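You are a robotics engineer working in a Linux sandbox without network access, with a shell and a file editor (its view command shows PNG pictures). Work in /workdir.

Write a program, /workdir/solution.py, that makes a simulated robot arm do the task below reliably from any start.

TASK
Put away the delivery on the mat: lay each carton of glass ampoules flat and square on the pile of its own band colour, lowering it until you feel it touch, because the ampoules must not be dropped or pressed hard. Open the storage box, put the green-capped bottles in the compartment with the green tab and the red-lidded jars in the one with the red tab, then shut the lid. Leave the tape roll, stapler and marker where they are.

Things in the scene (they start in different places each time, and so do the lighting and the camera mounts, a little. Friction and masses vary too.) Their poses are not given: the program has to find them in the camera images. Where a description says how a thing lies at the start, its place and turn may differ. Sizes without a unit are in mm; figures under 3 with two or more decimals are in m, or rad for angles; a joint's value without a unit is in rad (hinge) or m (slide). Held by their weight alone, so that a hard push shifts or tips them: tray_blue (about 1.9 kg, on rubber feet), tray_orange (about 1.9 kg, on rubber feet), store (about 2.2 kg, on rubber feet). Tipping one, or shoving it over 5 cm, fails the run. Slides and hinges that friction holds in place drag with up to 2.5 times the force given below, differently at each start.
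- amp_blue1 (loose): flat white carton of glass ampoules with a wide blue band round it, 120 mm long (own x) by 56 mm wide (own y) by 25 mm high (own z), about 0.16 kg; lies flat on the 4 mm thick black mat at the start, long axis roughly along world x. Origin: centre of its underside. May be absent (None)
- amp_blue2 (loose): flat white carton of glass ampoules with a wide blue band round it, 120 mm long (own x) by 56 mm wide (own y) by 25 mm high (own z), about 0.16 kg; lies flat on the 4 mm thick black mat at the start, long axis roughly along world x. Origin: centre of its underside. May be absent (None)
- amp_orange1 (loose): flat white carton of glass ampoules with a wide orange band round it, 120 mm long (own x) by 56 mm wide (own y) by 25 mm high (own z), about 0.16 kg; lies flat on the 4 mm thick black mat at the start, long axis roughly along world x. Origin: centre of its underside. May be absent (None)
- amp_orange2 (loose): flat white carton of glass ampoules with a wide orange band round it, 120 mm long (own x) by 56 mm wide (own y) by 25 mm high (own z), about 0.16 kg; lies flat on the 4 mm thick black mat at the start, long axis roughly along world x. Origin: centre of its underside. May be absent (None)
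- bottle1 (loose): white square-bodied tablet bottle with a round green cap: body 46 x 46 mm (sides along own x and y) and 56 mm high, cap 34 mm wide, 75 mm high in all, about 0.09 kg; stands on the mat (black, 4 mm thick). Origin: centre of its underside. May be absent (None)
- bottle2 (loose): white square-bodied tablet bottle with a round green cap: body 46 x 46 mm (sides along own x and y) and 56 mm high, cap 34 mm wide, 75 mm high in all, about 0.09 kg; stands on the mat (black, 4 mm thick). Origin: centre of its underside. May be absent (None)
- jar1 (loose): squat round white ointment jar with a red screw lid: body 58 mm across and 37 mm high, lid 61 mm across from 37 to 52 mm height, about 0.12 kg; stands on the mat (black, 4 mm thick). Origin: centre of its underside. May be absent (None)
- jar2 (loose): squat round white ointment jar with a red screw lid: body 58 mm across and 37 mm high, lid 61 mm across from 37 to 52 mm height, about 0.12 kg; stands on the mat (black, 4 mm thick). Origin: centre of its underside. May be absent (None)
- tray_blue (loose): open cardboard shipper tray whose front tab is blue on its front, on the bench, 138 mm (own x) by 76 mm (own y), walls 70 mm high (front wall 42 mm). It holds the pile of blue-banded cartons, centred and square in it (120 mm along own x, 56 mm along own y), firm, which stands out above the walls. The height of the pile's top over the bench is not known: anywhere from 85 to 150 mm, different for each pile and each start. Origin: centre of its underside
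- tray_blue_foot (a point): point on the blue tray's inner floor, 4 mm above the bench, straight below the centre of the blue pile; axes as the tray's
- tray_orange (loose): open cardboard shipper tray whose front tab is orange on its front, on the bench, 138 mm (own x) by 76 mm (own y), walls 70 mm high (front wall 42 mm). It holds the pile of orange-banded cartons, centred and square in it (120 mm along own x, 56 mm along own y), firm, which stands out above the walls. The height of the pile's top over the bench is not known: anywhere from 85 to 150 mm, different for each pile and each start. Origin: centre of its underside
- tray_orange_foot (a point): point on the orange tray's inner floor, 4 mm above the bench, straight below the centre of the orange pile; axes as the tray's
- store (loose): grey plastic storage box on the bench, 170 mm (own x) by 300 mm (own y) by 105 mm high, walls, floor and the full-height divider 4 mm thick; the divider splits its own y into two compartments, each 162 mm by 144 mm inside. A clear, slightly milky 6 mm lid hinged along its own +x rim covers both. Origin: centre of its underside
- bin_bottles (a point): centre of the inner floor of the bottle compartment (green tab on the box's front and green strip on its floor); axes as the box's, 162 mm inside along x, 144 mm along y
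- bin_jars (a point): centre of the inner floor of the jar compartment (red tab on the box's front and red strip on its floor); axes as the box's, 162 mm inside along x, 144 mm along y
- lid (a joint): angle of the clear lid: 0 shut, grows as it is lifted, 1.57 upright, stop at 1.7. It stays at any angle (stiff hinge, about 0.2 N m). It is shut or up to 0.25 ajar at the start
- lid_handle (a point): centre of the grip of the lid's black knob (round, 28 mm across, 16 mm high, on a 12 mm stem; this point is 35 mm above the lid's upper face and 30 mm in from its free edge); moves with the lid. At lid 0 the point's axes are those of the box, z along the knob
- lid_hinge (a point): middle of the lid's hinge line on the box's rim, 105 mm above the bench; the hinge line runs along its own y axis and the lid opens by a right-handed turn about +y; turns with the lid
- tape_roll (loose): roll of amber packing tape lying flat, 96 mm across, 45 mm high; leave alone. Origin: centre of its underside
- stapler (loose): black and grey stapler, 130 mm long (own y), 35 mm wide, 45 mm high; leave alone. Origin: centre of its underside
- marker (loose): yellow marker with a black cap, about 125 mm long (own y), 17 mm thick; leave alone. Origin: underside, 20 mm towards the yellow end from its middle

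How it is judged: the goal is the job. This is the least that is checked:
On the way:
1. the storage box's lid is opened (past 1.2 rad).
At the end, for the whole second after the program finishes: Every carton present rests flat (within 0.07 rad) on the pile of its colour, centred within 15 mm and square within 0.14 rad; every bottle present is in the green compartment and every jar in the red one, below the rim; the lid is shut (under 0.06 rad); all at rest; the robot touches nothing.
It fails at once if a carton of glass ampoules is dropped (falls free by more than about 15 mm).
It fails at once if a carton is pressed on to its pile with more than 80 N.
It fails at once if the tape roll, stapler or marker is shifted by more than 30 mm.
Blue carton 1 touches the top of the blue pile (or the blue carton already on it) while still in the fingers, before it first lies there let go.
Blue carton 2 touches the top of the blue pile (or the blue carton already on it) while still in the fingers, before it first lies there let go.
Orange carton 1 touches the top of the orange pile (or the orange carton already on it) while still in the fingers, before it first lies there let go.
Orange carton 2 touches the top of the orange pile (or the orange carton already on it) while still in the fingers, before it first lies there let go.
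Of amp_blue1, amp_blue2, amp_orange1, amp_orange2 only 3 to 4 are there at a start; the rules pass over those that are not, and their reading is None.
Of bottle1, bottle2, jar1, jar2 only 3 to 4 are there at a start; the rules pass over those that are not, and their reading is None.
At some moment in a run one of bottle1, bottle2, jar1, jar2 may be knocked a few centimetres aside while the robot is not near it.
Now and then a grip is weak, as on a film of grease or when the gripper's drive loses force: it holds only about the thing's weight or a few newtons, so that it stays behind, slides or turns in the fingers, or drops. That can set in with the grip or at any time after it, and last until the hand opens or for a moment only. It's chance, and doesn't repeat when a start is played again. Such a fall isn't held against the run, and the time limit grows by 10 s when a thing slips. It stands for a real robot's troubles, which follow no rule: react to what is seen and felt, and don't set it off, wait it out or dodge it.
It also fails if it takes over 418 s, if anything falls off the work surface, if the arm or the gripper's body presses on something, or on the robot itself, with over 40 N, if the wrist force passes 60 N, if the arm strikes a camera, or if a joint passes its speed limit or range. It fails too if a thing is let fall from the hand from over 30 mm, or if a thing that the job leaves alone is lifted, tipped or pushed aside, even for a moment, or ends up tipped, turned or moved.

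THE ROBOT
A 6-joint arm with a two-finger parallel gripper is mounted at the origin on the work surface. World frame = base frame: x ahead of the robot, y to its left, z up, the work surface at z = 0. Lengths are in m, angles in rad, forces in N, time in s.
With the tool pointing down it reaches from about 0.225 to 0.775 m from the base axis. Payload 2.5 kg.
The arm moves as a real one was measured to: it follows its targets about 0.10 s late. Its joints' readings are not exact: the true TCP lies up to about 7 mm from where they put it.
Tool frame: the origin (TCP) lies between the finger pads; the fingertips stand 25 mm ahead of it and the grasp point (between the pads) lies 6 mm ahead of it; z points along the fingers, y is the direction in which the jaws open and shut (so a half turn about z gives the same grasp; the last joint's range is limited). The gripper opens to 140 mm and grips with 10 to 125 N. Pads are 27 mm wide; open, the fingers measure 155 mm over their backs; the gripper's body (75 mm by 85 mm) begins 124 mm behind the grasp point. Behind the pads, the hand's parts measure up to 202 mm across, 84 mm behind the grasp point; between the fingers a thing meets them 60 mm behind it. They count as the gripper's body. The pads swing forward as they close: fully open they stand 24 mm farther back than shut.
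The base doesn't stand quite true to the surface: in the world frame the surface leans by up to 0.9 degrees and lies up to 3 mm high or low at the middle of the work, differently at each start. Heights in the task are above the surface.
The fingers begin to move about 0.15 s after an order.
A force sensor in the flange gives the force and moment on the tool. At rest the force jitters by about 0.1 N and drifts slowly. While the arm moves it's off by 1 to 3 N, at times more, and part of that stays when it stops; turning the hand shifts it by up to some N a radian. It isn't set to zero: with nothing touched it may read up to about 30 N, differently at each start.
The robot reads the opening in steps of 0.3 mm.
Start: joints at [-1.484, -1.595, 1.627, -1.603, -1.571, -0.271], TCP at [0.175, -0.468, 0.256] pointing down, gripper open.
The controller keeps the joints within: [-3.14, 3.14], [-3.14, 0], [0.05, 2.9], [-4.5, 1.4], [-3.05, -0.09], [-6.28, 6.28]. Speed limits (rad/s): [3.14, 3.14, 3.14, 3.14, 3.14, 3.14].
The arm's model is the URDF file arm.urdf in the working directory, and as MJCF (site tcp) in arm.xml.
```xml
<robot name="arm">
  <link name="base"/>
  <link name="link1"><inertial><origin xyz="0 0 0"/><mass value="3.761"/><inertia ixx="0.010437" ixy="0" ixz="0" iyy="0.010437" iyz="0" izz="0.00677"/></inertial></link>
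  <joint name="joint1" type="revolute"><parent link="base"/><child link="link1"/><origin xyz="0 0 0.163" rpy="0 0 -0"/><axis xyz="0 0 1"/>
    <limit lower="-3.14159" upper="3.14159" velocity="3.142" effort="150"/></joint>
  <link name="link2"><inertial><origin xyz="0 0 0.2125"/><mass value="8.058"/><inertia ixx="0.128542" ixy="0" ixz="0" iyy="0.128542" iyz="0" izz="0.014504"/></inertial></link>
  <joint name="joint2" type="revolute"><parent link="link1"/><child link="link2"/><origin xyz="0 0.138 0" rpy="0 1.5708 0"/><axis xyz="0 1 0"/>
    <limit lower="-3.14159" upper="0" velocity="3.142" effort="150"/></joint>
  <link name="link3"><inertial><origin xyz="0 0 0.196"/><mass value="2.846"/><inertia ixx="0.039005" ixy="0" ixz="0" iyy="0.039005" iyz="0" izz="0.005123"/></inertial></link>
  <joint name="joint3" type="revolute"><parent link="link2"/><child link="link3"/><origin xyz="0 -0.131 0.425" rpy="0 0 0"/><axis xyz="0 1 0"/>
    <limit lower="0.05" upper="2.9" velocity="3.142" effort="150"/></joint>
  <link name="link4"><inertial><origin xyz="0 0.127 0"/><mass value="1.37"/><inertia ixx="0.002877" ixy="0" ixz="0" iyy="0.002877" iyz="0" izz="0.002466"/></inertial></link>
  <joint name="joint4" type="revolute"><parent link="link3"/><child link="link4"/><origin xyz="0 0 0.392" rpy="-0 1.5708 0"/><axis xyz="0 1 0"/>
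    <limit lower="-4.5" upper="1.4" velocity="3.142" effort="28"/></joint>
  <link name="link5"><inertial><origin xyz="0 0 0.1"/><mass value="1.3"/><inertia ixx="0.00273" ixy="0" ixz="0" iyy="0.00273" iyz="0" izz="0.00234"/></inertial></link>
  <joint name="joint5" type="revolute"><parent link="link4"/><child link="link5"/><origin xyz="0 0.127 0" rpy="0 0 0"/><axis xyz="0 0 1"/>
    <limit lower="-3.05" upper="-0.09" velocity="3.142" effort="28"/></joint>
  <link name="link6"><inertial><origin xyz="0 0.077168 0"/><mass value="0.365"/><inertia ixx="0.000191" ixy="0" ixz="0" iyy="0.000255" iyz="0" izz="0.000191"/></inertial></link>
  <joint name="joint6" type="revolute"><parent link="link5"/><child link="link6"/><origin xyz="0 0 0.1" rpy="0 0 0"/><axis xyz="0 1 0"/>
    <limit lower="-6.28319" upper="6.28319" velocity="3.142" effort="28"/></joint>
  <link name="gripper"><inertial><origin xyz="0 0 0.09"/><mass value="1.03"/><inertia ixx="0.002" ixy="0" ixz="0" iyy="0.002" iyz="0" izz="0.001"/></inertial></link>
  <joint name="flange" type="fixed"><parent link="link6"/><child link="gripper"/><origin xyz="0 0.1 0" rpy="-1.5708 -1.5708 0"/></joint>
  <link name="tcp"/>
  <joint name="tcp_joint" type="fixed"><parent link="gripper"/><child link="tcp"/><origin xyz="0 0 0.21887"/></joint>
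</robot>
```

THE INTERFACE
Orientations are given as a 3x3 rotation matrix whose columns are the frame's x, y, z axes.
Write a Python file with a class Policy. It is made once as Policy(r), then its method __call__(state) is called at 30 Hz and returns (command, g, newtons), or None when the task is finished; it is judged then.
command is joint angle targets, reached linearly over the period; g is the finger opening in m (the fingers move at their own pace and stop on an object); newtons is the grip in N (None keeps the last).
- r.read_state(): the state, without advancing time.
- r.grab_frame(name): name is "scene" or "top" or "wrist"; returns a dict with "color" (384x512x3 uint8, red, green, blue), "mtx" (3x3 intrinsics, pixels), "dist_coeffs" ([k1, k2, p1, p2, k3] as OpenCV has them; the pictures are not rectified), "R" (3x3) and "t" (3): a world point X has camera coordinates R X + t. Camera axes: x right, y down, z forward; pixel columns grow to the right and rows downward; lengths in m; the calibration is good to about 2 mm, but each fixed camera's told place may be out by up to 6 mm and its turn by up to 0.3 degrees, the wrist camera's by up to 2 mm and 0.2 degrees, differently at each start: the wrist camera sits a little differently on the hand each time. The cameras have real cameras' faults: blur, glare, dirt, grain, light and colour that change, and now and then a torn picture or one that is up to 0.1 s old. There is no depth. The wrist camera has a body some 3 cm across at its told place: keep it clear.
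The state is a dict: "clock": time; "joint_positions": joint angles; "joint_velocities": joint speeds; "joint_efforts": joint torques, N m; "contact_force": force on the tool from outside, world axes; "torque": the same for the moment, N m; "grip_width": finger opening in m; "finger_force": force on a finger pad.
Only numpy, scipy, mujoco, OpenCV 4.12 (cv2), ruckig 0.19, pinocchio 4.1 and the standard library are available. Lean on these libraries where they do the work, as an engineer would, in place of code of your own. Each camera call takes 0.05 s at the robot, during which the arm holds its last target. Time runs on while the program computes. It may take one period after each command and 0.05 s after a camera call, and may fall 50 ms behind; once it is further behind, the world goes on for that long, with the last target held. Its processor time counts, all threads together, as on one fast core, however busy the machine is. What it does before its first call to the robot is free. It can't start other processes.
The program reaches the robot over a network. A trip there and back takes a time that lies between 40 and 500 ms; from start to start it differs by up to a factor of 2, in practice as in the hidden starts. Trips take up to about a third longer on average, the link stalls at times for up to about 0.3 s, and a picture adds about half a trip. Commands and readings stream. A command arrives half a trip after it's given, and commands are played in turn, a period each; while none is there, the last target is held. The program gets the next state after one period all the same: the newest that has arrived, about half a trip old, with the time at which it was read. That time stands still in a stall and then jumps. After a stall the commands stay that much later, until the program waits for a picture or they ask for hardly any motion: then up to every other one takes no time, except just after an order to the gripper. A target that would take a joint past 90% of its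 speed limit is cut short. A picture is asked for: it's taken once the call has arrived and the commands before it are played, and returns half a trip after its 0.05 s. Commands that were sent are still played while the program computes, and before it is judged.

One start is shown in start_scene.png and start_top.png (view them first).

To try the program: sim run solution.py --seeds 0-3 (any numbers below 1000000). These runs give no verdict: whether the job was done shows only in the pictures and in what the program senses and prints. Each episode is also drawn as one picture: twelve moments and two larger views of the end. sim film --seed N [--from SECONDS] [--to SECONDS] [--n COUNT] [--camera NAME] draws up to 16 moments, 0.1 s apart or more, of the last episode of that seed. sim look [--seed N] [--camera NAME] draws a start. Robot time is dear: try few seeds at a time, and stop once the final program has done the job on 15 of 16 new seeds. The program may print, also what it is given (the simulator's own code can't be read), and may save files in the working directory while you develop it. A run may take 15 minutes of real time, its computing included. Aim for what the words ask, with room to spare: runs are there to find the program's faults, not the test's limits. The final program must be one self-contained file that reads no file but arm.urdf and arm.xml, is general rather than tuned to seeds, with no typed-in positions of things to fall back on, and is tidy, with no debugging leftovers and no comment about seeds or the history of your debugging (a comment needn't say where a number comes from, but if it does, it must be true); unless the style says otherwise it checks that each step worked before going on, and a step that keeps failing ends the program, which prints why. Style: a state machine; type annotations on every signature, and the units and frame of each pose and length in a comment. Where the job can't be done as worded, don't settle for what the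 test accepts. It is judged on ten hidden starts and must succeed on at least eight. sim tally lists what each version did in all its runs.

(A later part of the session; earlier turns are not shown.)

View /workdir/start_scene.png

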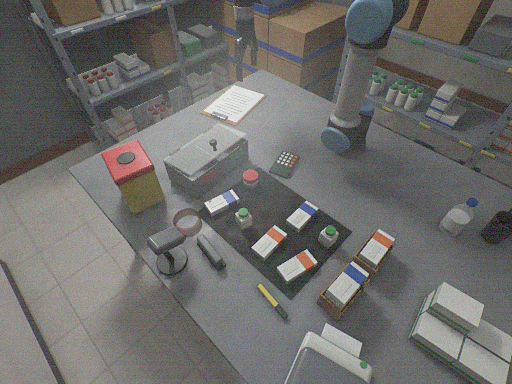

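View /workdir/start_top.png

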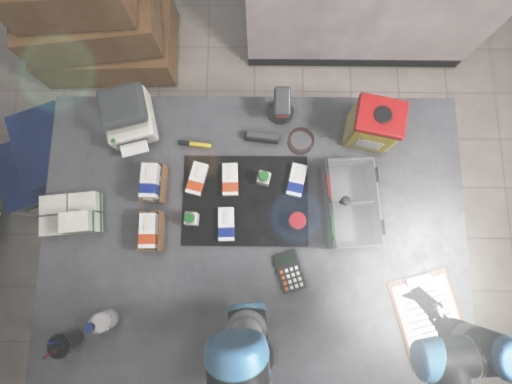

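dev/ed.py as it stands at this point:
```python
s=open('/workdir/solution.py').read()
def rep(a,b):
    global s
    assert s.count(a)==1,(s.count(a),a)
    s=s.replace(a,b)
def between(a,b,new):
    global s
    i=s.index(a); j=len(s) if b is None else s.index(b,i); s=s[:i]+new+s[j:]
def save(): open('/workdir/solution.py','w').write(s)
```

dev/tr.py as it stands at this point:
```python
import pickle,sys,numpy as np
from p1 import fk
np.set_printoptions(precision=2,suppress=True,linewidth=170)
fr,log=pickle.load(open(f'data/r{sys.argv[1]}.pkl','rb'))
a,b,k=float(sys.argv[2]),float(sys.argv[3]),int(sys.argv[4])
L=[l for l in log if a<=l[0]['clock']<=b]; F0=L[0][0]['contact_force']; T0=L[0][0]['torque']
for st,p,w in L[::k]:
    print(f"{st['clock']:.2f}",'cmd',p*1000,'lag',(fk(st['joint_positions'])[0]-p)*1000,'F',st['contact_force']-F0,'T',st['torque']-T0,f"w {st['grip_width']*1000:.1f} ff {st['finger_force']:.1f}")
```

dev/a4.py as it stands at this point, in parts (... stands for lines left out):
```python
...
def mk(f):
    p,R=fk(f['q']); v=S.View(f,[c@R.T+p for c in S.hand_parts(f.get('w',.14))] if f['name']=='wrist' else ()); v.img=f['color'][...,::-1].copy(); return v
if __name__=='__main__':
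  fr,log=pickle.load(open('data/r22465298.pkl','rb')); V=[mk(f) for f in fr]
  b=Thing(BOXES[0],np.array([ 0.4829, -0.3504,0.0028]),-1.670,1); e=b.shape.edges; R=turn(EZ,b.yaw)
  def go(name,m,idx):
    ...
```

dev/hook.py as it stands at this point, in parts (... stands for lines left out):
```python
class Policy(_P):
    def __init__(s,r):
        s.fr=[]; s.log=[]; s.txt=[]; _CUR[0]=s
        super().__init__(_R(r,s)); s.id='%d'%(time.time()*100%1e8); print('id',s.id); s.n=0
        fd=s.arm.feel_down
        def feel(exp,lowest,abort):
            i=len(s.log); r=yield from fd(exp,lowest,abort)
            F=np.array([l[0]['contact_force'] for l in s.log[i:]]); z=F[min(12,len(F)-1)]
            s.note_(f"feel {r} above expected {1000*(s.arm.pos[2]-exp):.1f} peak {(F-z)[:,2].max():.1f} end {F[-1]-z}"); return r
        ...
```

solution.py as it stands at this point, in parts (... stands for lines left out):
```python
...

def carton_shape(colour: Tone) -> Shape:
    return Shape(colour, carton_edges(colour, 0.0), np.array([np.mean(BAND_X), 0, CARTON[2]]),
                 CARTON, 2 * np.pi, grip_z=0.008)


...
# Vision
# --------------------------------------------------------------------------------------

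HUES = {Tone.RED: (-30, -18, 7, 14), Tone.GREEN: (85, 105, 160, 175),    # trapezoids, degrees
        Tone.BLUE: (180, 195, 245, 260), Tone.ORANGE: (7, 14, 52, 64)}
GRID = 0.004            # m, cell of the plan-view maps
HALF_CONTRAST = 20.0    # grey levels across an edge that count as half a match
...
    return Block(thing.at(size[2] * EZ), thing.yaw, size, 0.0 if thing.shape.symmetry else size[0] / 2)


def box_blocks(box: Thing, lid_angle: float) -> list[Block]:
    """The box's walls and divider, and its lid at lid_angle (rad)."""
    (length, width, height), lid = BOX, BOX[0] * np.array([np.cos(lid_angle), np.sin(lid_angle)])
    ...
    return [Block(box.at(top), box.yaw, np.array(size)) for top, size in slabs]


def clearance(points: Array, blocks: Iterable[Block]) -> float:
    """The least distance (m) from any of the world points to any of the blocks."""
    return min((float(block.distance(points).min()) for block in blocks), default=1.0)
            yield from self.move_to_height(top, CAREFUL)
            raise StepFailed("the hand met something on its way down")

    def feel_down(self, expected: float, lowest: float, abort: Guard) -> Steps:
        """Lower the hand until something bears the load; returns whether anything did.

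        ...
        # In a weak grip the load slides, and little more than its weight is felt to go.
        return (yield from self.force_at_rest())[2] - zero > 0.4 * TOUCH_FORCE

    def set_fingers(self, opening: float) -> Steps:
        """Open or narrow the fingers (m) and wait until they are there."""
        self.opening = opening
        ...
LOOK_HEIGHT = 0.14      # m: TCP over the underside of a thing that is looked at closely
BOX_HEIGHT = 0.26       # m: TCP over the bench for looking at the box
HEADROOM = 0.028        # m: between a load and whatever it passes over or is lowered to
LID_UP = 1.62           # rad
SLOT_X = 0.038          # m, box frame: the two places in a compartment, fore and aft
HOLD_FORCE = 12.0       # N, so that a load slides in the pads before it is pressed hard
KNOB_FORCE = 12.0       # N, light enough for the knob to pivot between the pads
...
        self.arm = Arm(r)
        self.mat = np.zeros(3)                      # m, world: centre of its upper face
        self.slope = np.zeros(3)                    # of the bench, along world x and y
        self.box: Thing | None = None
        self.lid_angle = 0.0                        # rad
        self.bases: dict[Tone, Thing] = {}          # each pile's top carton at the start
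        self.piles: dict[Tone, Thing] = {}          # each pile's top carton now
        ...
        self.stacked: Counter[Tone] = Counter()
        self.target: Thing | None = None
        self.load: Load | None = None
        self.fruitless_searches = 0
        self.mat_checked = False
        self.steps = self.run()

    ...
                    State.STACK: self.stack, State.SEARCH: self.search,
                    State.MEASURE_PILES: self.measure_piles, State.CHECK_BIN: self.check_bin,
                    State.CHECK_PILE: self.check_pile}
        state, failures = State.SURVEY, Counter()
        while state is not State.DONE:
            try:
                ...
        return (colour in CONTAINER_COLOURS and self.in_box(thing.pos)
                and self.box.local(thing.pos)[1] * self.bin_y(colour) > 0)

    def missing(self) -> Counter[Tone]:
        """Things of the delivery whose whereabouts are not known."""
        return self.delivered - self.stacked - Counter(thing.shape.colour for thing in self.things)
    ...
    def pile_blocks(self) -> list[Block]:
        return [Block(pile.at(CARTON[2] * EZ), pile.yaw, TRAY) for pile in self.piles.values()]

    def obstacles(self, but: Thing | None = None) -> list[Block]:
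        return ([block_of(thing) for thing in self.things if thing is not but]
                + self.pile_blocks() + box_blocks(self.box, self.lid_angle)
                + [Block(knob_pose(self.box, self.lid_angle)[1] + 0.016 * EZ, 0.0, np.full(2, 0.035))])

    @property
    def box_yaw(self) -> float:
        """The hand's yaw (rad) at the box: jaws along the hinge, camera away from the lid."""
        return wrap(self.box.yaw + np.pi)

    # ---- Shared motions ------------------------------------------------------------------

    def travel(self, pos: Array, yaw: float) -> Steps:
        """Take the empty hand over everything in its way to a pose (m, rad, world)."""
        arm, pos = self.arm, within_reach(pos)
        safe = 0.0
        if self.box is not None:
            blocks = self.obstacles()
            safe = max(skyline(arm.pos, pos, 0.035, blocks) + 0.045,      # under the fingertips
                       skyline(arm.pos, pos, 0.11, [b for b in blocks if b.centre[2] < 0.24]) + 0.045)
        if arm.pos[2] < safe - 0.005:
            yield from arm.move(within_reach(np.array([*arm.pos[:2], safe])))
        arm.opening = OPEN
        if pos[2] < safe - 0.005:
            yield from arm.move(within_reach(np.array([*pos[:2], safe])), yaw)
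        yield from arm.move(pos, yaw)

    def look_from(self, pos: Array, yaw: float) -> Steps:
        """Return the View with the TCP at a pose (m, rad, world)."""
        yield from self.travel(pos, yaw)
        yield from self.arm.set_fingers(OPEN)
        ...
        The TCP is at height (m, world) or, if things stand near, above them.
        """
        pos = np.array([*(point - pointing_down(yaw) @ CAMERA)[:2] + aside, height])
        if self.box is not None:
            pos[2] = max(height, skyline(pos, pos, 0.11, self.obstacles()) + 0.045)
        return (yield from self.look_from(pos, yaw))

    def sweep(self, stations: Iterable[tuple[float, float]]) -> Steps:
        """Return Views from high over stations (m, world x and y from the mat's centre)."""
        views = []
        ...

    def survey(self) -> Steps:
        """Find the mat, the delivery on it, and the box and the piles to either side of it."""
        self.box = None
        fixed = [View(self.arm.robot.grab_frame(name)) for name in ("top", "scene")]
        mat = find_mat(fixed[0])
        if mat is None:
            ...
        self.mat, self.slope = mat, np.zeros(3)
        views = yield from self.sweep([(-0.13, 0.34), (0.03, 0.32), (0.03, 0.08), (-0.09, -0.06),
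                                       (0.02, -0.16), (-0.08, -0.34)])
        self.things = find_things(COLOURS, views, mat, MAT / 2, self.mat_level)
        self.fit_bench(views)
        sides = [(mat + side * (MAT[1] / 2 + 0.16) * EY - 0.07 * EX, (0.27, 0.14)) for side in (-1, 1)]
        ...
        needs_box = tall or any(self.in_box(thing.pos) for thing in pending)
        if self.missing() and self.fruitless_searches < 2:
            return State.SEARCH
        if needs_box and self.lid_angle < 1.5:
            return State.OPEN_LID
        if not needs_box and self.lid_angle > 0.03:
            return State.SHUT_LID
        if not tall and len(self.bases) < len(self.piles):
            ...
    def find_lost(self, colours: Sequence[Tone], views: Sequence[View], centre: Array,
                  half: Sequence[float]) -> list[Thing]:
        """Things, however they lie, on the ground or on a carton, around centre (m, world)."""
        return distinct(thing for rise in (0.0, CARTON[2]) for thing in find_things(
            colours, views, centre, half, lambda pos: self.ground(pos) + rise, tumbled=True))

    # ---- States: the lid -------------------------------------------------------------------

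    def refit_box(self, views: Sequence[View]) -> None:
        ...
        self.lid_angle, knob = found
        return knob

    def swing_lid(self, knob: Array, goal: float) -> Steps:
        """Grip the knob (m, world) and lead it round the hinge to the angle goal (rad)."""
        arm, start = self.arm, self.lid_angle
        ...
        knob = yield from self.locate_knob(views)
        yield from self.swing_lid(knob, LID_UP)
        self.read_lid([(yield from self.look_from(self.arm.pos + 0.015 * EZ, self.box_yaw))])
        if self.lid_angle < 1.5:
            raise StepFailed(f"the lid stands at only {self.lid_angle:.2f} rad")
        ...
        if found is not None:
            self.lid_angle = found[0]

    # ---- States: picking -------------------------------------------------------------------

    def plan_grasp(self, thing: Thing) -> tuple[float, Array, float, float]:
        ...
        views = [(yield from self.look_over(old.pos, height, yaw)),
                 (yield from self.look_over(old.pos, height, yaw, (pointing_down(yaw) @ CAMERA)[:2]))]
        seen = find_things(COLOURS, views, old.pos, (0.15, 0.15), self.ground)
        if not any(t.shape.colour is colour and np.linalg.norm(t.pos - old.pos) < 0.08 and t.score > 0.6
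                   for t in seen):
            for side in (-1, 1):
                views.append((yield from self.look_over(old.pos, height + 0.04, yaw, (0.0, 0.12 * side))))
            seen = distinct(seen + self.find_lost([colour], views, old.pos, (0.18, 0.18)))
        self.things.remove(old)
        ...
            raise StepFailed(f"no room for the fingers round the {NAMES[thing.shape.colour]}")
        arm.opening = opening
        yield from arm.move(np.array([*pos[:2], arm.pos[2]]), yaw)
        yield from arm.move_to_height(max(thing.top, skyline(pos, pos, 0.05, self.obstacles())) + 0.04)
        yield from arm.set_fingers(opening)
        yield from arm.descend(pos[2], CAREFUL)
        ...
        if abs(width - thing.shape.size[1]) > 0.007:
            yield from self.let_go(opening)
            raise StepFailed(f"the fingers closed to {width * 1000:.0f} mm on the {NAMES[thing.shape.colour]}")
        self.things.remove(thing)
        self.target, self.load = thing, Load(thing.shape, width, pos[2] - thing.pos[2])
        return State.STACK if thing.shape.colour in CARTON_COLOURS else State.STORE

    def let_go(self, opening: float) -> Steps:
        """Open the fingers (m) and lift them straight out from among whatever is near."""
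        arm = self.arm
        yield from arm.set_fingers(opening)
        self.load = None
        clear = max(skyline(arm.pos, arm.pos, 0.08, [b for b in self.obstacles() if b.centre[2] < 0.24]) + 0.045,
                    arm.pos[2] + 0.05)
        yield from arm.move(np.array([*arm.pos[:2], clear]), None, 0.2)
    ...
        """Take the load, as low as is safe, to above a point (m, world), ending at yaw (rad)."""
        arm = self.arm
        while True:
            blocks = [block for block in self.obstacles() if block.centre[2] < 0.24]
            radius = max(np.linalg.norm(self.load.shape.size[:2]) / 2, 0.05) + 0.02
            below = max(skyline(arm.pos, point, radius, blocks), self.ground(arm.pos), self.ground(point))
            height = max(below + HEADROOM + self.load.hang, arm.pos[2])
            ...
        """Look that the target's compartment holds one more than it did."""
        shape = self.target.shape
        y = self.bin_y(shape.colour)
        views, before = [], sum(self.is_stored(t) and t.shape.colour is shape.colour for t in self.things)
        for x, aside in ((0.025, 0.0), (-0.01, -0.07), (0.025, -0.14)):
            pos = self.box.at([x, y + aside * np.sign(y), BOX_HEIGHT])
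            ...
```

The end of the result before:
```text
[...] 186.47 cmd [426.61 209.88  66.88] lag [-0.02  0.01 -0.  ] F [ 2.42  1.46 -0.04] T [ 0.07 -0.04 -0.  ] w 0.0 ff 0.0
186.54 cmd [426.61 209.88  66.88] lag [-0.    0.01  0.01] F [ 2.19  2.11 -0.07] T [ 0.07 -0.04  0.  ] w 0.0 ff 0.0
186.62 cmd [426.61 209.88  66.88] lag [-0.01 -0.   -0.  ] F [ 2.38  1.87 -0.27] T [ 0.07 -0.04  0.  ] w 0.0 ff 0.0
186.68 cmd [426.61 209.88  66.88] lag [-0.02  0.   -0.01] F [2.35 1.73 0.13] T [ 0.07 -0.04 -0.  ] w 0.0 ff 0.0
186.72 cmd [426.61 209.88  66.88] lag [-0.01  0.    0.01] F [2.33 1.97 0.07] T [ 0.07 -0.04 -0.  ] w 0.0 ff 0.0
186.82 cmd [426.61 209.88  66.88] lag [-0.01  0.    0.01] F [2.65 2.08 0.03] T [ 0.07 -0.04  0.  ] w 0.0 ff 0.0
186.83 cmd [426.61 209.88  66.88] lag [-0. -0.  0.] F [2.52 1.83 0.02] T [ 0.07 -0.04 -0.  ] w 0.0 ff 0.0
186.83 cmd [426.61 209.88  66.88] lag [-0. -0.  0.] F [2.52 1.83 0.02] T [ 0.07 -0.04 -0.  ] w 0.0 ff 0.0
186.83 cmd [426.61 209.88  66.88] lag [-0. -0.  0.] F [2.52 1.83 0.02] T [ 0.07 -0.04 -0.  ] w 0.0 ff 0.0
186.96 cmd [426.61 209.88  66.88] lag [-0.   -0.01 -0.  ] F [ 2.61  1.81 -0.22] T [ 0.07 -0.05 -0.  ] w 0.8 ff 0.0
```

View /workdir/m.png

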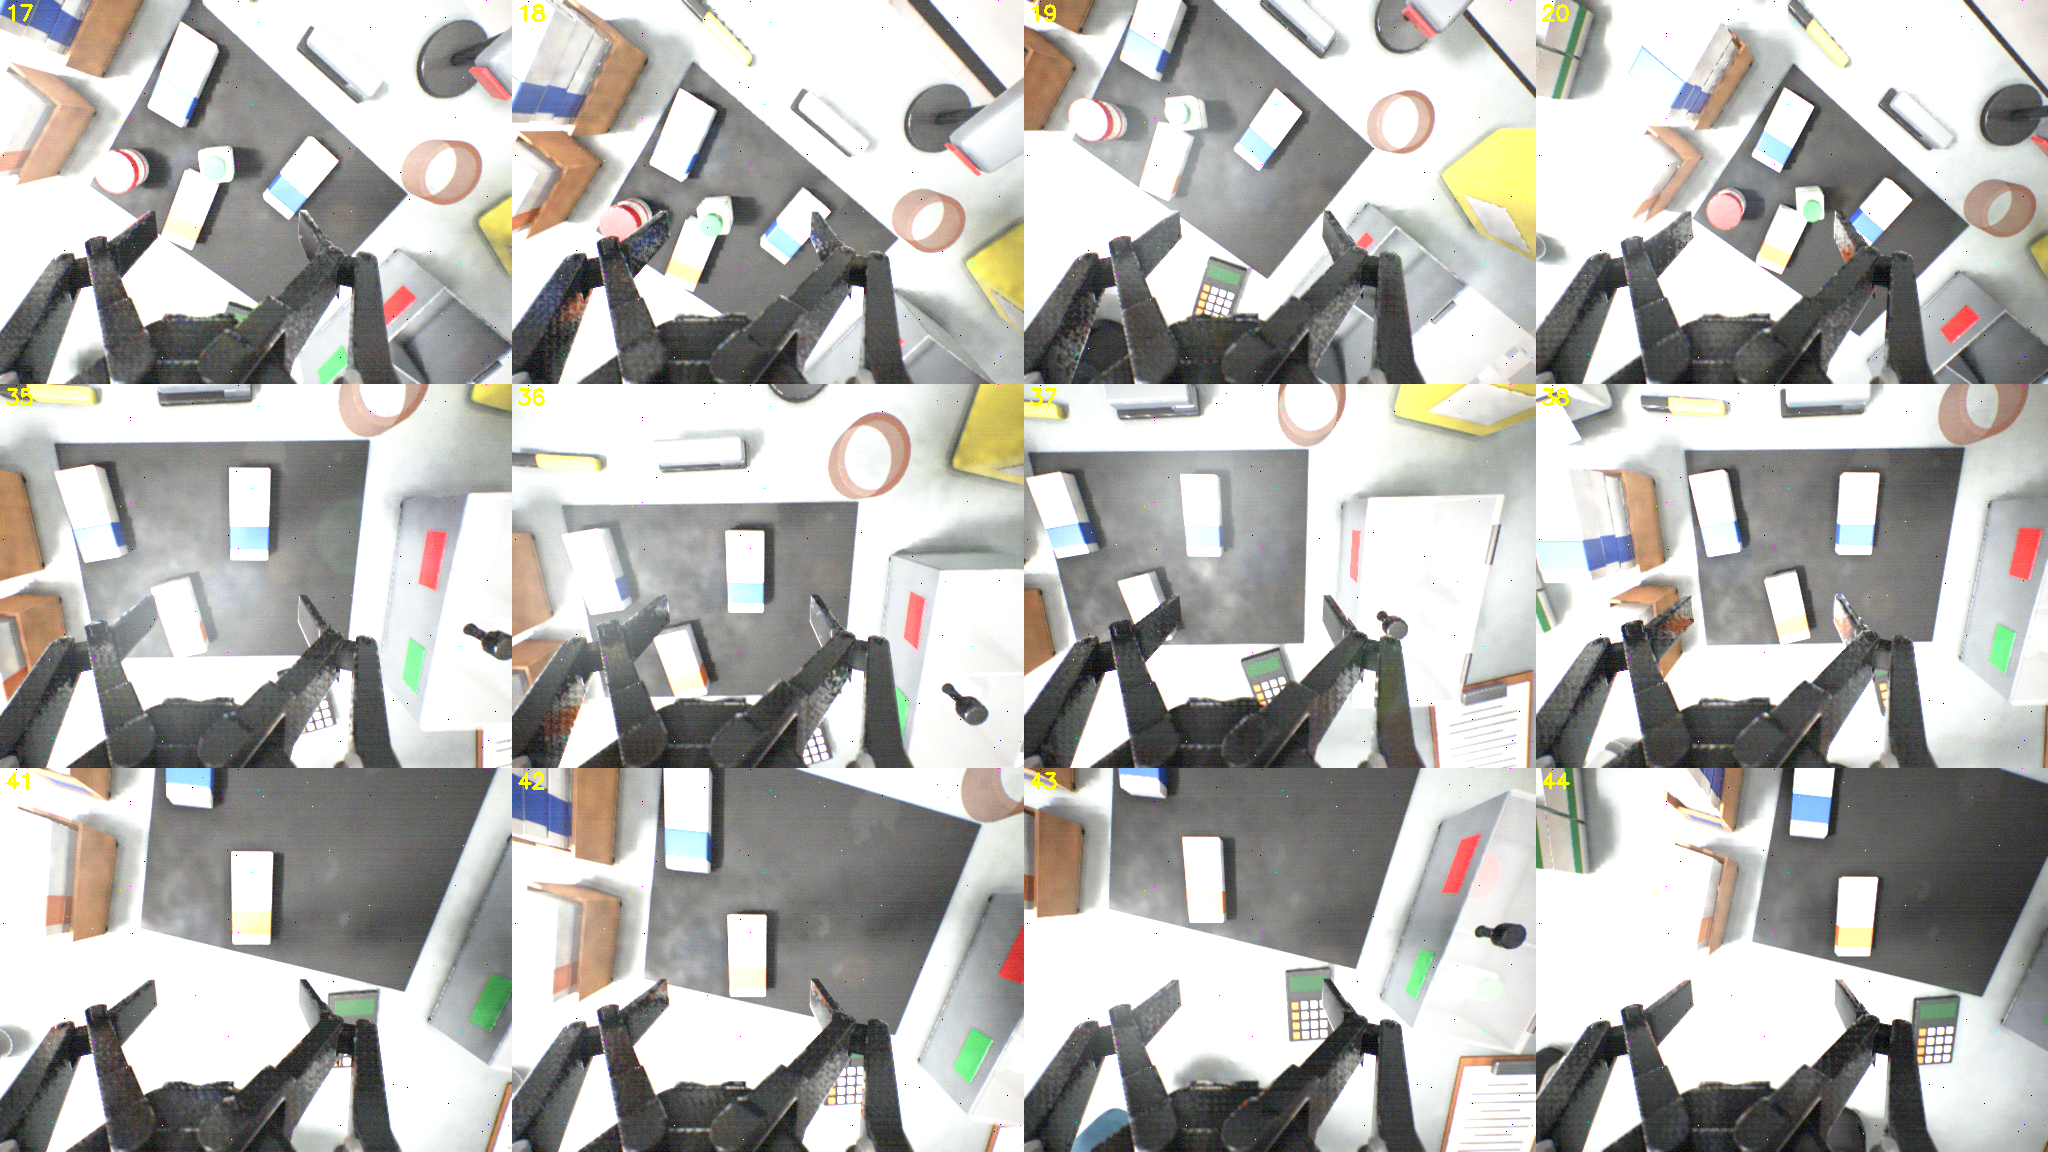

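```bash
cd /workdir; cat > dev/e2.py <<'E'
from ed import *
rep("Tone.GREEN: (85, 105, 160, 175)","Tone.GREEN: (85, 105, 158, 170)")
rep("Tone.BLUE: (180, 195, 245, 260), Tone.ORANGE: (7, 14, 52, 64)","Tone.BLUE: (168, 178, 245, 260), Tone.ORANGE: (7, 14, 63, 75)")
rep("CARTON, 2 * np.pi, grip_z=0.008)","CARTON, 2 * np.pi, grip_z=0.007)")
between("    def feel_down","    def set_fingers",'''    def feel_down(self, expected: float, lowest: float, abort: Guard, newtons: float = TOUCH_FORCE) -> Steps:
        """Lower the hand until something pushes back with newtons; returns whether anything did.

        expected and lowest are TCP heights (m, world). Readings come late and contact is
        stiff, so the hand creeps near the expected height and never runs far ahead of them.
        """
        zero, threshold = (yield from self.force_at_rest())[2], newtons
        while self.pos[2] > lowest:
            if abort():
                return False
            if self.force[2] - zero > threshold:
                # The commands still on their way make a firm contact grow; then they are taken back.
                yield from self.step(np.array([*self.pos[:2], self.measured_pos[2]]), self.yaw)
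                for _ in self.wait(0.5):
                    if self.force[2] - zero > threshold + TOUCH_FORCE:
                        yield from self.wait(0.2)
                        return True
                    yield
                threshold += TOUCH_FORCE / 2        # it gave way: the load turned or slid in the pads
            speed = CREEP if self.pos[2] < expected + 0.005 else FEEL
            in_step = self.measured_pos[2] - self.pos[2] < 0.55 * max(speed, 0.004)
            yield from self.step(self.pos - EZ * speed * PERIOD * in_step, self.yaw)
        # In a weak grip the load keeps sliding, and little more than its weight is felt to go.
        return (yield from self.force_at_rest())[2] - zero > 0.4 * newtons

''')
between("def box_blocks","def clearance",'''def wall_blocks(box: Thing) -> list[Block]:
    """The box's four walls and its divider."""
    length, width, height = BOX
    slabs = [((x, 0, height), (WALL, width)) for x in (-(length - WALL) / 2, (length - WALL) / 2)]
    slabs += [((0, y, height), (length, WALL)) for y in (-(width - WALL) / 2, 0, (width - WALL) / 2)]
    return [Block(box.at(top), box.yaw, np.array(size)) for top, size in slabs]


def lid_blocks(box: Thing, angle: float) -> list[Block]:
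    """The lid at angle (rad), with all the space under it, and its knob."""
    across, up = BOX[0] * np.cos(angle), BOX[0] * np.sin(angle)
    return [Block(box.at(HINGE + [0.003 - across / 2, 0, up + 0.006]), box.yaw,
                  np.array([abs(across) + 0.006, BOX[1]])),
            Block(knob_pose(box, angle)[1] + 0.016 * EZ, box.yaw, np.full(2, KNOB_WIDTH))]


''')
between("    def obstacles(","    @property\n    def box_yaw",'''    def obstacles(self, but: Thing | None = None, lid: bool = True) -> list[Block]:
        """All that is known to stand on the bench, but for one thing, and with or without the lid."""
        blocks = [block_of(thing) for thing in self.things if thing is not but] + self.pile_blocks()
        if self.box is not None:
            blocks += wall_blocks(self.box) + (lid_blocks(self.box, self.lid_angle) if lid else [])
        return blocks

''')
between("    def travel(","    def look_from",'''    def travel(self, pos: Array, yaw: float) -> Steps:
        """Take the empty hand to a pose (m, rad, world): straight, or over what is in the way."""
        arm, pos = self.arm, within_reach(pos)
        hand, blocks = hand_points(OPEN), self.obstacles()
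        swept = np.array([hand @ pointing_down(angle).T for angle in np.linspace(arm.yaw, yaw, 40)])
        for height in np.arange(min(arm.pos[2], pos[2]), SWEEP_HEIGHT + 0.02, 0.02):
            start, end = (within_reach(np.array([*p[:2], max(p[2], height)])) for p in (arm.pos, pos))
            if clearance(swept + np.linspace(start, end, 40)[:, None], blocks) > 0.018:
                break
        else:
            start, end = (within_reach(np.array([*p[:2], SWEEP_HEIGHT])) for p in (arm.pos, pos))
        yield from arm.move(start)
        arm.opening = OPEN
        yield from arm.move(end, yaw)
        yield from arm.move(pos)

''')
rep("""        if self.box is not None:
            pos[2] = max(height, skyline(pos, pos, 0.11, self.obstacles()) + 0.045)
""","""        pos[2] = max(height, skyline(pos, pos, 0.11, self.obstacles()) + 0.045)
""")
rep("skyline(arm.pos, arm.pos, 0.08, [b for b in self.obstacles() if b.centre[2] < 0.24])","skyline(arm.pos, arm.pos, 0.08, self.obstacles(lid=False))")
rep("            blocks = [block for block in self.obstacles() if block.centre[2] < 0.24]\n","            blocks = self.obstacles(lid=self.lid_angle < 1.5)\n")
rep("skyline(pos, pos, 0.05, self.obstacles())) + 0.04","skyline(pos, pos, 0.05, self.obstacles(lid=False))) + 0.04")
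between("        self.box = None\n        fixed","        self.things = find_things(COLOURS, views, mat",'''        if not self.fixed_views:
            fixed = [View(self.arm.robot.grab_frame(name)) for name in ("top", "scene")]
            mat = find_mat(fixed[0])
            if mat is None:
                raise StepFailed("no mat in sight")
            self.mat, self.fixed_views = mat, fixed
        stations = np.array([(-0.13, 0.34), (0.03, 0.32), (0.03, 0.08), (-0.09, -0.06), (0.02, -0.16), (-0.08, -0.34)])
        views = yield from self.sweep(stations + self.failures[State.SURVEY] * np.array([-0.015, 0.04]))
        mat, fixed = self.mat, self.fixed_views
''')
rep("        self.box: Thing | None = None\n","        self.fixed_views: list[View] = []           # from the fixed cameras, at the start\n        self.box: Thing | None = None\n")
rep("        self.fruitless_searches = 0\n        self.mat","        self.failures: Counter[State] = Counter()   # in a row, of each state\n        self.fruitless_searches = 0\n        self.mat")
rep("state, failures = State.SURVEY, Counter()","state, failures = State.SURVEY, self.failures")
rep("stations: Iterable[tuple[float, float]]","stations: Iterable[Sequence[float]]")
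between("        return distinct(thing for rise","    # ---- States: the lid",'''        cartons = [block_of(thing) for thing in self.things
                   if thing.shape.colour in CARTON_COLOURS and thing is not self.target]
        found = find_things(colours, views, centre, half, self.ground, tumbled=True)
        raised = find_things(colours, views, centre, half, lambda pos: self.ground(pos) + CARTON[2], tumbled=True)
        return distinct(found + [thing for thing in raised
                                 if thing.pos[2] > self.ground(thing.pos) + 0.018
                                 and any(block.plan_distance(thing.pos) < 0.005 for block in cartons)])

''')
between("    def swing_lid","    # ---- States: picking",'''    def swing_lid(self, knob: Array, goal: float, to_stop: bool) -> Steps:
        """Grip the knob (m, world) and lead it round the hinge to the angle goal (rad).

        With to_stop it then feels its way on down; returns whether the rim stopped it.
        """
        arm, start, stopped = self.arm, self.lid_angle, False
        grasp = knob + (tips_ahead(KNOB_WIDTH) - 0.017) * EZ
        arm.opening = 0.055
        yield from arm.move(within_reach(grasp + 0.04 * EZ), self.box_yaw)
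        yield from arm.set_fingers(0.055)
        yield from arm.move(grasp + 0.035 * EZ)
        yield from arm.descend(grasp[2], CAREFUL)
        zero = arm.force
        width = yield from arm.grip(KNOB_FORCE)

        def in_trouble() -> bool:
            return abs(arm.width - KNOB_WIDTH) > 0.007 or arm.width < width - 0.005 or np.linalg.norm(arm.force - zero) > 30

        offset = grasp - knob_pose(self.box, start)[1]
        for share in progress(abs(goal - start) * np.linalg.norm(KNOB), 0.06):
            if in_trouble():
                break
            self.lid_angle = start + share * (goal - start)
            yield from arm.step(knob_pose(self.box, self.lid_angle)[1] + offset, arm.yaw)
        if to_stop and not in_trouble():
            shut = knob_pose(self.box, 0.0)[1][2] + offset[2]
            stopped = yield from arm.feel_down(shut, shut - 0.012, in_trouble, 2 * TOUCH_FORCE)
        yield from arm.settle()
        yield from arm.set_fingers(0.055)
        yield from arm.move(within_reach(arm.pos + 0.06 * EZ), None, 0.15)
        return stopped

    def open_lid(self) -> Steps:
        views = []
        if self.lid_angle < 0.5:
            for x in (-0.06, 0.10):
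                views.append((yield from self.look_from(self.box.at([x, 0, BOX_HEIGHT]), self.box_yaw)))
            self.refit_box(views)
        knob = yield from self.locate_knob(views)
        yield from self.swing_lid(knob, LID_UP, to_stop=False)
        yield from self.locate_knob([])
        if self.lid_angle < LID_CLEAR:
            raise StepFailed(f"the lid stands at only {self.lid_angle:.2f} rad")
        self.say(f"lid open at {self.lid_angle:.2f} rad")
        self.refit_box([(yield from self.look_from(self.box.at([0.025, 0, BOX_HEIGHT]), self.box_yaw))])
        return State.CHOOSE

    def shut_lid(self) -> Steps:
        knob = yield from self.locate_knob([])
        stopped = yield from self.swing_lid(knob, min(0.06, self.lid_angle), to_stop=True)
        yield from self.locate_knob([])
        if self.lid_angle > (0.07 if stopped else 0.015):
            raise StepFailed(f"the lid is still {self.lid_angle:.2f} rad ajar")
        self.lid_angle = 0.0
        self.say("lid shut")
        return State.CHOOSE

''')
rep("LID_UP = 1.62           # rad\n","LID_UP = 1.63           # rad\nLID_CLEAR = 1.55        # rad, from which the lid is out of the hand's way\n")
s=open('/workdir/solution.py').read()
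import ed; ed.s=ed.s.replace("self.lid_angle < 1.5:","self.lid_angle < LID_CLEAR:").replace("self.lid_angle < 1.5)","self.lid_angle < LID_CLEAR)")
rep("if not needs_box and self.lid_angle > 0.03:","if not needs_box and self.lid_angle > 0:")
rep("""        if not any(t.shape.colour is colour and np.linalg.norm(t.pos - old.pos) < 0.08 and t.score > 0.6
                   for t in seen):""","""        if not any(t.shape.colour is colour and np.linalg.norm(t.pos - old.pos) < 0.1 and t.score > 0.55
                   and old.score > 0 for t in seen):""")
rep("self.look_over(old.pos, height + 0.04, yaw, (0.0, 0.12 * side))","self.look_over(old.pos, max(height, BOX_HEIGHT), 0.0, (0.0, 0.13 * side))")
rep("""        self.things.remove(thing)
        self.target, self.load""","""        self.things.remove(thing)
        colour = thing.shape.colour
        self.delivered[colour] = max(self.delivered[colour], self.stacked[colour] + self.stored(colour) + 1)
        self.target, self.load""")
rep("State.STACK if thing.shape.colour in","State.STACK if colour in")
rep("    def missing(self)","""    def stored(self, colour: Tone) -> int:
        return sum(thing.shape.colour is colour and self.is_stored(thing) for thing in self.things)

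    def missing(self)""")
rep("[], sum(self.is_stored(t) and t.shape.colour is shape.colour for t in self.things)","[], self.stored(shape.colour)")
save()
E
cd dev; python e2.py; cd ..; sed -i "s/s.id='%d'%(time.time()\*100%1e8)/s.id='%d'%(abs(s.arm.state['contact_force']).sum()*1e5)/; s/def feel(exp,lowest,abort):/def feel(exp,lowest,abort,*a):/; s/fd(exp,lowest,abort)/fd(exp,lowest,abort,*a)/" dev/hook.py; python dev/tr.py 22521655 108 114 8; python - <<'E'
import pickle,numpy as np,cv2
fr,_=pickle.load(open('data/r22465298.pkl','rb'))
def tri(obs):
    A=[];b=[]
    for i,u,v in obs:
        f=fr[i];C=-f['R'].T@f['t'];d=f['R'].T@np.linalg.solve(f['mtx'],[u/1.3,v/1.3,1]);d/=np.linalg.norm(d);P=np.eye(3)-np.outer(d,d);A.append(P);b.append(P@C)
    return np.linalg.lstsq(np.vstack(A),np.concatenate(b),rcond=None)[0]
print(tri([(8,618,367),(12,602,163),(13,1301-666,786-499)]),tri([(8,557,262),(12,552,78),(13,1238-666,687-499)]),tri([(12,520,236),(24,1835-1332,850-499)]))
E
mkdir -p old; mv data/r* old/; time ./go 9,11,12,13
```

```text
108.02 cmd [ 560.65 -314.75   70.9 ] lag [-0.05  0.05  5.67] F [0. 0. 0.] T [0. 0. 0.] w 60.3 ff 11.8
108.28 cmd [ 560.65 -314.75   67.17] lag [-0.04  0.05  5.79] F [ 0.13  0.88 -0.37] T [ 0.02 -0.   -0.  ] w 60.3 ff 11.8
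108.55 cmd [ 560.65 -314.75   64.37] lag [-0.05  0.04  4.73] F [-0.06  0.65 -0.19] T [ 0.02 -0.   -0.01] w 60.3 ff 11.8
108.81 cmd [ 560.65 -314.75   64.17] lag [-0.05  0.04  1.33] F [ 0.25  0.09 -0.18] T [ 0.01 -0.   -0.01] w 60.3 ff 11.8
109.08 cmd [ 560.65 -314.75   63.37] lag [-0.03 -0.04  1.07] F [-0.57  0.51  1.65] T [ 0.07  0.22 -0.  ] w 60.3 ff 11.8
109.33 cmd [ 560.65 -314.75   62.57] lag [-0.03 -0.07  1.31] F [-0.42  0.64  1.5 ] T [ 0.03  0.23 -0.  ] w 60.3 ff 11.8
109.62 cmd [ 560.65 -314.75   61.77] lag [-0.03 -0.06  1.29] F [-0.52  0.93  2.13] T [ 0.03  0.25 -0.01] w 60.3 ff 11.8
109.88 cmd [ 560.65 -314.75   60.97] lag [-0.03 -0.09  1.31] F [-0.67  0.88  1.68] T [ 0.03  0.26 -0.  ] w 60.3 ff 11.8
110.13 cmd [ 560.65 -314.75   60.17] lag [-0.02 -0.07  1.36] F [-0.71  0.92  1.29] T [ 0.02  0.27 -0.  ] w 60.3 ff 11.8
110.41 cmd [ 560.65 -314.75   59.37] lag [-0.01 -0.08  1.34] F [-0.55  1.13  1.67] T [ 0.03  0.22 -0.01] w 60.3 ff 11.8
110.68 cmd [ 560.65 -314.75   58.57] lag [-0.02 -0.06  1.31] F [-0.46  0.95  1.92] T [0.02 0.23 0.  ] w 60.3 ff 11.8
110.93 cmd [ 560.65 -314.75   57.77] lag [-0.03 -0.07  1.38] F [-0.65  0.48  2.04] T [ 0.02  0.25 -0.  ] w 60.3 ff 11.8
111.19 cmd [ 560.65 -314.75   56.97] lag [-0.03 -0.07  1.41] F [-0.31  1.05  2.  ] T [ 0.04  0.24 -0.  ] w 60.3 ff 11.8
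111.48 cmd [ 560.65 -314.75   56.17] lag [-0.03 -0.08  1.33] F [-0.22  0.77  1.94] T [ 0.02  0.23 -0.01] w 60.3 ff 11.8
111.73 cmd [ 560.65 -314.75   55.37] lag [-0.03 -0.08  1.38] F [-0.7   0.55  1.19] T [0.01 0.22 0.  ] w 60.3 ff 11.8
112.01 cmd [ 560.65 -314.75   54.57] lag [-0.01 -0.06  1.36] F [-0.86  0.89  1.31] T [ 0.04  0.23 -0.  ] w 60.3 ff 11.8
112.28 cmd [ 560.65 -314.75   53.77] lag [-0.03 -0.08  1.36] F [-0.26  0.82  2.31] T [ 0.04  0.23 -0.  ] w 60.3 ff 11.8
112.51 cmd [ 560.65 -314.75   52.97] lag [-0.03 -0.07  1.46] F [-0.23  0.92  1.53] T [ 0.04  0.23 -0.01] w 60.3 ff 11.8
112.82 cmd [ 560.65 -314.75   52.17] lag [-0.03 -0.07  1.33] F [-0.44  0.67  1.45] T [ 0.02  0.24 -0.01] w 60.3 ff 11.8
113.07 cmd [ 560.65 -314.75   51.37] lag [-0.03 -0.08  1.38] F [-0.67  0.75  2.44] T [ 0.05  0.24 -0.01] w 60.3 ff 12.0
113.35 cmd [ 560.65 -314.75   52.71] lag [ 0.17 -0.23 -0.2 ] F [-3.06  2.54 11.19] T [0.64 0.97 0.01] w 60.3 ff 12.5
113.61 cmd [ 560.65 -314.75   52.71] lag [ 0.08 -0.05  0.06] F [0.47 0.71 0.78] T [-0.03 -0.11 -0.01] w 60.3 ff 12.1
113.88 cmd [ 560.65 -314.75   52.71] lag [ 0.07 -0.06  0.07] F [0.74 0.5  0.84] T [-0.05 -0.15 -0.02] w 60.3 ff 12.1
[ 0.80070346 -0.4271057   0.20756217] [ 0.77128854 -0.33439234  0.15910683] [ 0.75763885 -0.50845084  0.1720431 ]
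seed 9: ran (224.96 s, 5.03 s of it while the program computed)
  peaks (forces smoothed over 0.04 s; joint_speed as a share of its limit): {'wrist_N': 30.79, 'joint_speed': 0.6}
  printed:
    id 1413484
      13.2 s  on the mat: 2 orange carton, 2 blue carton, 1 jar, 2 bottle
      37.2 s  lid open at 1.59 rad
      43.2 s  PICK failed: the jar has moved
      61.8 s  jar stored
      81.7 s  bottle stored
     102.6 s  bottle stored
     123.3 s  lid shut
     153.3 s  orange carton stacked, 1.9 mm off and 0.000 rad askew
     175.5 s  blue carton stacked, 2.0 mm off and 0.002 rad askew
     196.2 s  blue carton stacked, 2.1 mm off and 0.000 rad askew
     217.0 s  orange carton stacked, 1.9 mm off and 0.002 rad askew
     223.3 s  everything is put away
seed 11: ran (236.31 s, 4.73 s of it while the program computed)
  peaks (forces smoothed over 0.04 s; joint_speed as a share of its limit): {'wrist_N': 31.13, 'joint_speed': 0.6}
  printed:
    id 1748373
      13.8 s  on the mat: 2 blue carton, 1 orange carton, 2 jar, 2 bottle
      37.1 s  lid open at 1.60 rad
      60.2 s  bottle stored
      86.2 s  bottle stored
      90.7 s  PICK failed: the jar has moved
     111.0 s  jar stored
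     131.2 s  jar stored
     153.2 s  lid shut
     184.1 s  orange carton stacked, 2.3 mm off and 0.002 rad askew
     206.3 s  blue carton stacked, 2.4 mm off and 0.003 rad askew
     228.0 s  blue carton stacked, 2.7 mm off and 0.000 rad askew
     234.7 s  everything is put away
seed 12: stopped at 77.37 s: the force at the wrist passed 60 N (77.37 s, 3.55 s of it while the program computed)
  peaks (forces smoothed over 0.04 s; joint_speed as a share of its limit): {'wrist_N': 61.11, 'joint_speed': 0.65}
  printed:
    id 1902361
      14.0 s  on the mat: 1 orange carton, 2 blue carton, 2 jar, 1 bottle
      38.1 s  lid open at 1.61 rad
      60.2 s  jar stored
      68.8 s  PICK failed: the bottle has moved
seed 13: ran (244.28 s, 4.15 s of it while the program computed)
  peaks (forces smoothed over 0.04 s; joint_speed as a share of its limit): {'wrist_N': 28.59, 'joint_speed': 0.61}
  printed:
    id 2901670
      14.2 s  on the mat: 2 blue carton, 2 orange carton, 2 jar, 1 bottle
      38.9 s  lid open at 1.60 rad
      61.7 s  jar stored
      66.3 s  PICK failed: the bottle has moved
      88.6 s  bottle stored
     111.2 s  jar stored
     133.2 s  lid shut
     165.7 s  blue carton stacked, 2.6 mm off and 0.003 rad askew
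     188.8 s  blue carton stacked, 2.7 mm off and 0.001 rad askew
     212.6 s  orange carton stacked, 2.4 mm off and 0.000 rad askew
     235.7 s  orange carton stacked, 2.4 mm off and 0.002 rad askew
     242.6 s  everything is put away
seed 9 drawn, picture: /workdir/pics/film_12_9.png
seed 11 drawn, picture: /workdir/pics/film_12_11.png
seed 12 drawn, picture: /workdir/pics/film_12_12.png
seed 13 drawn, picture: /workdir/pics/film_12_13.png
4 run

real	3m37.605s
user	0m0.035s
sys	0m0.004s
```

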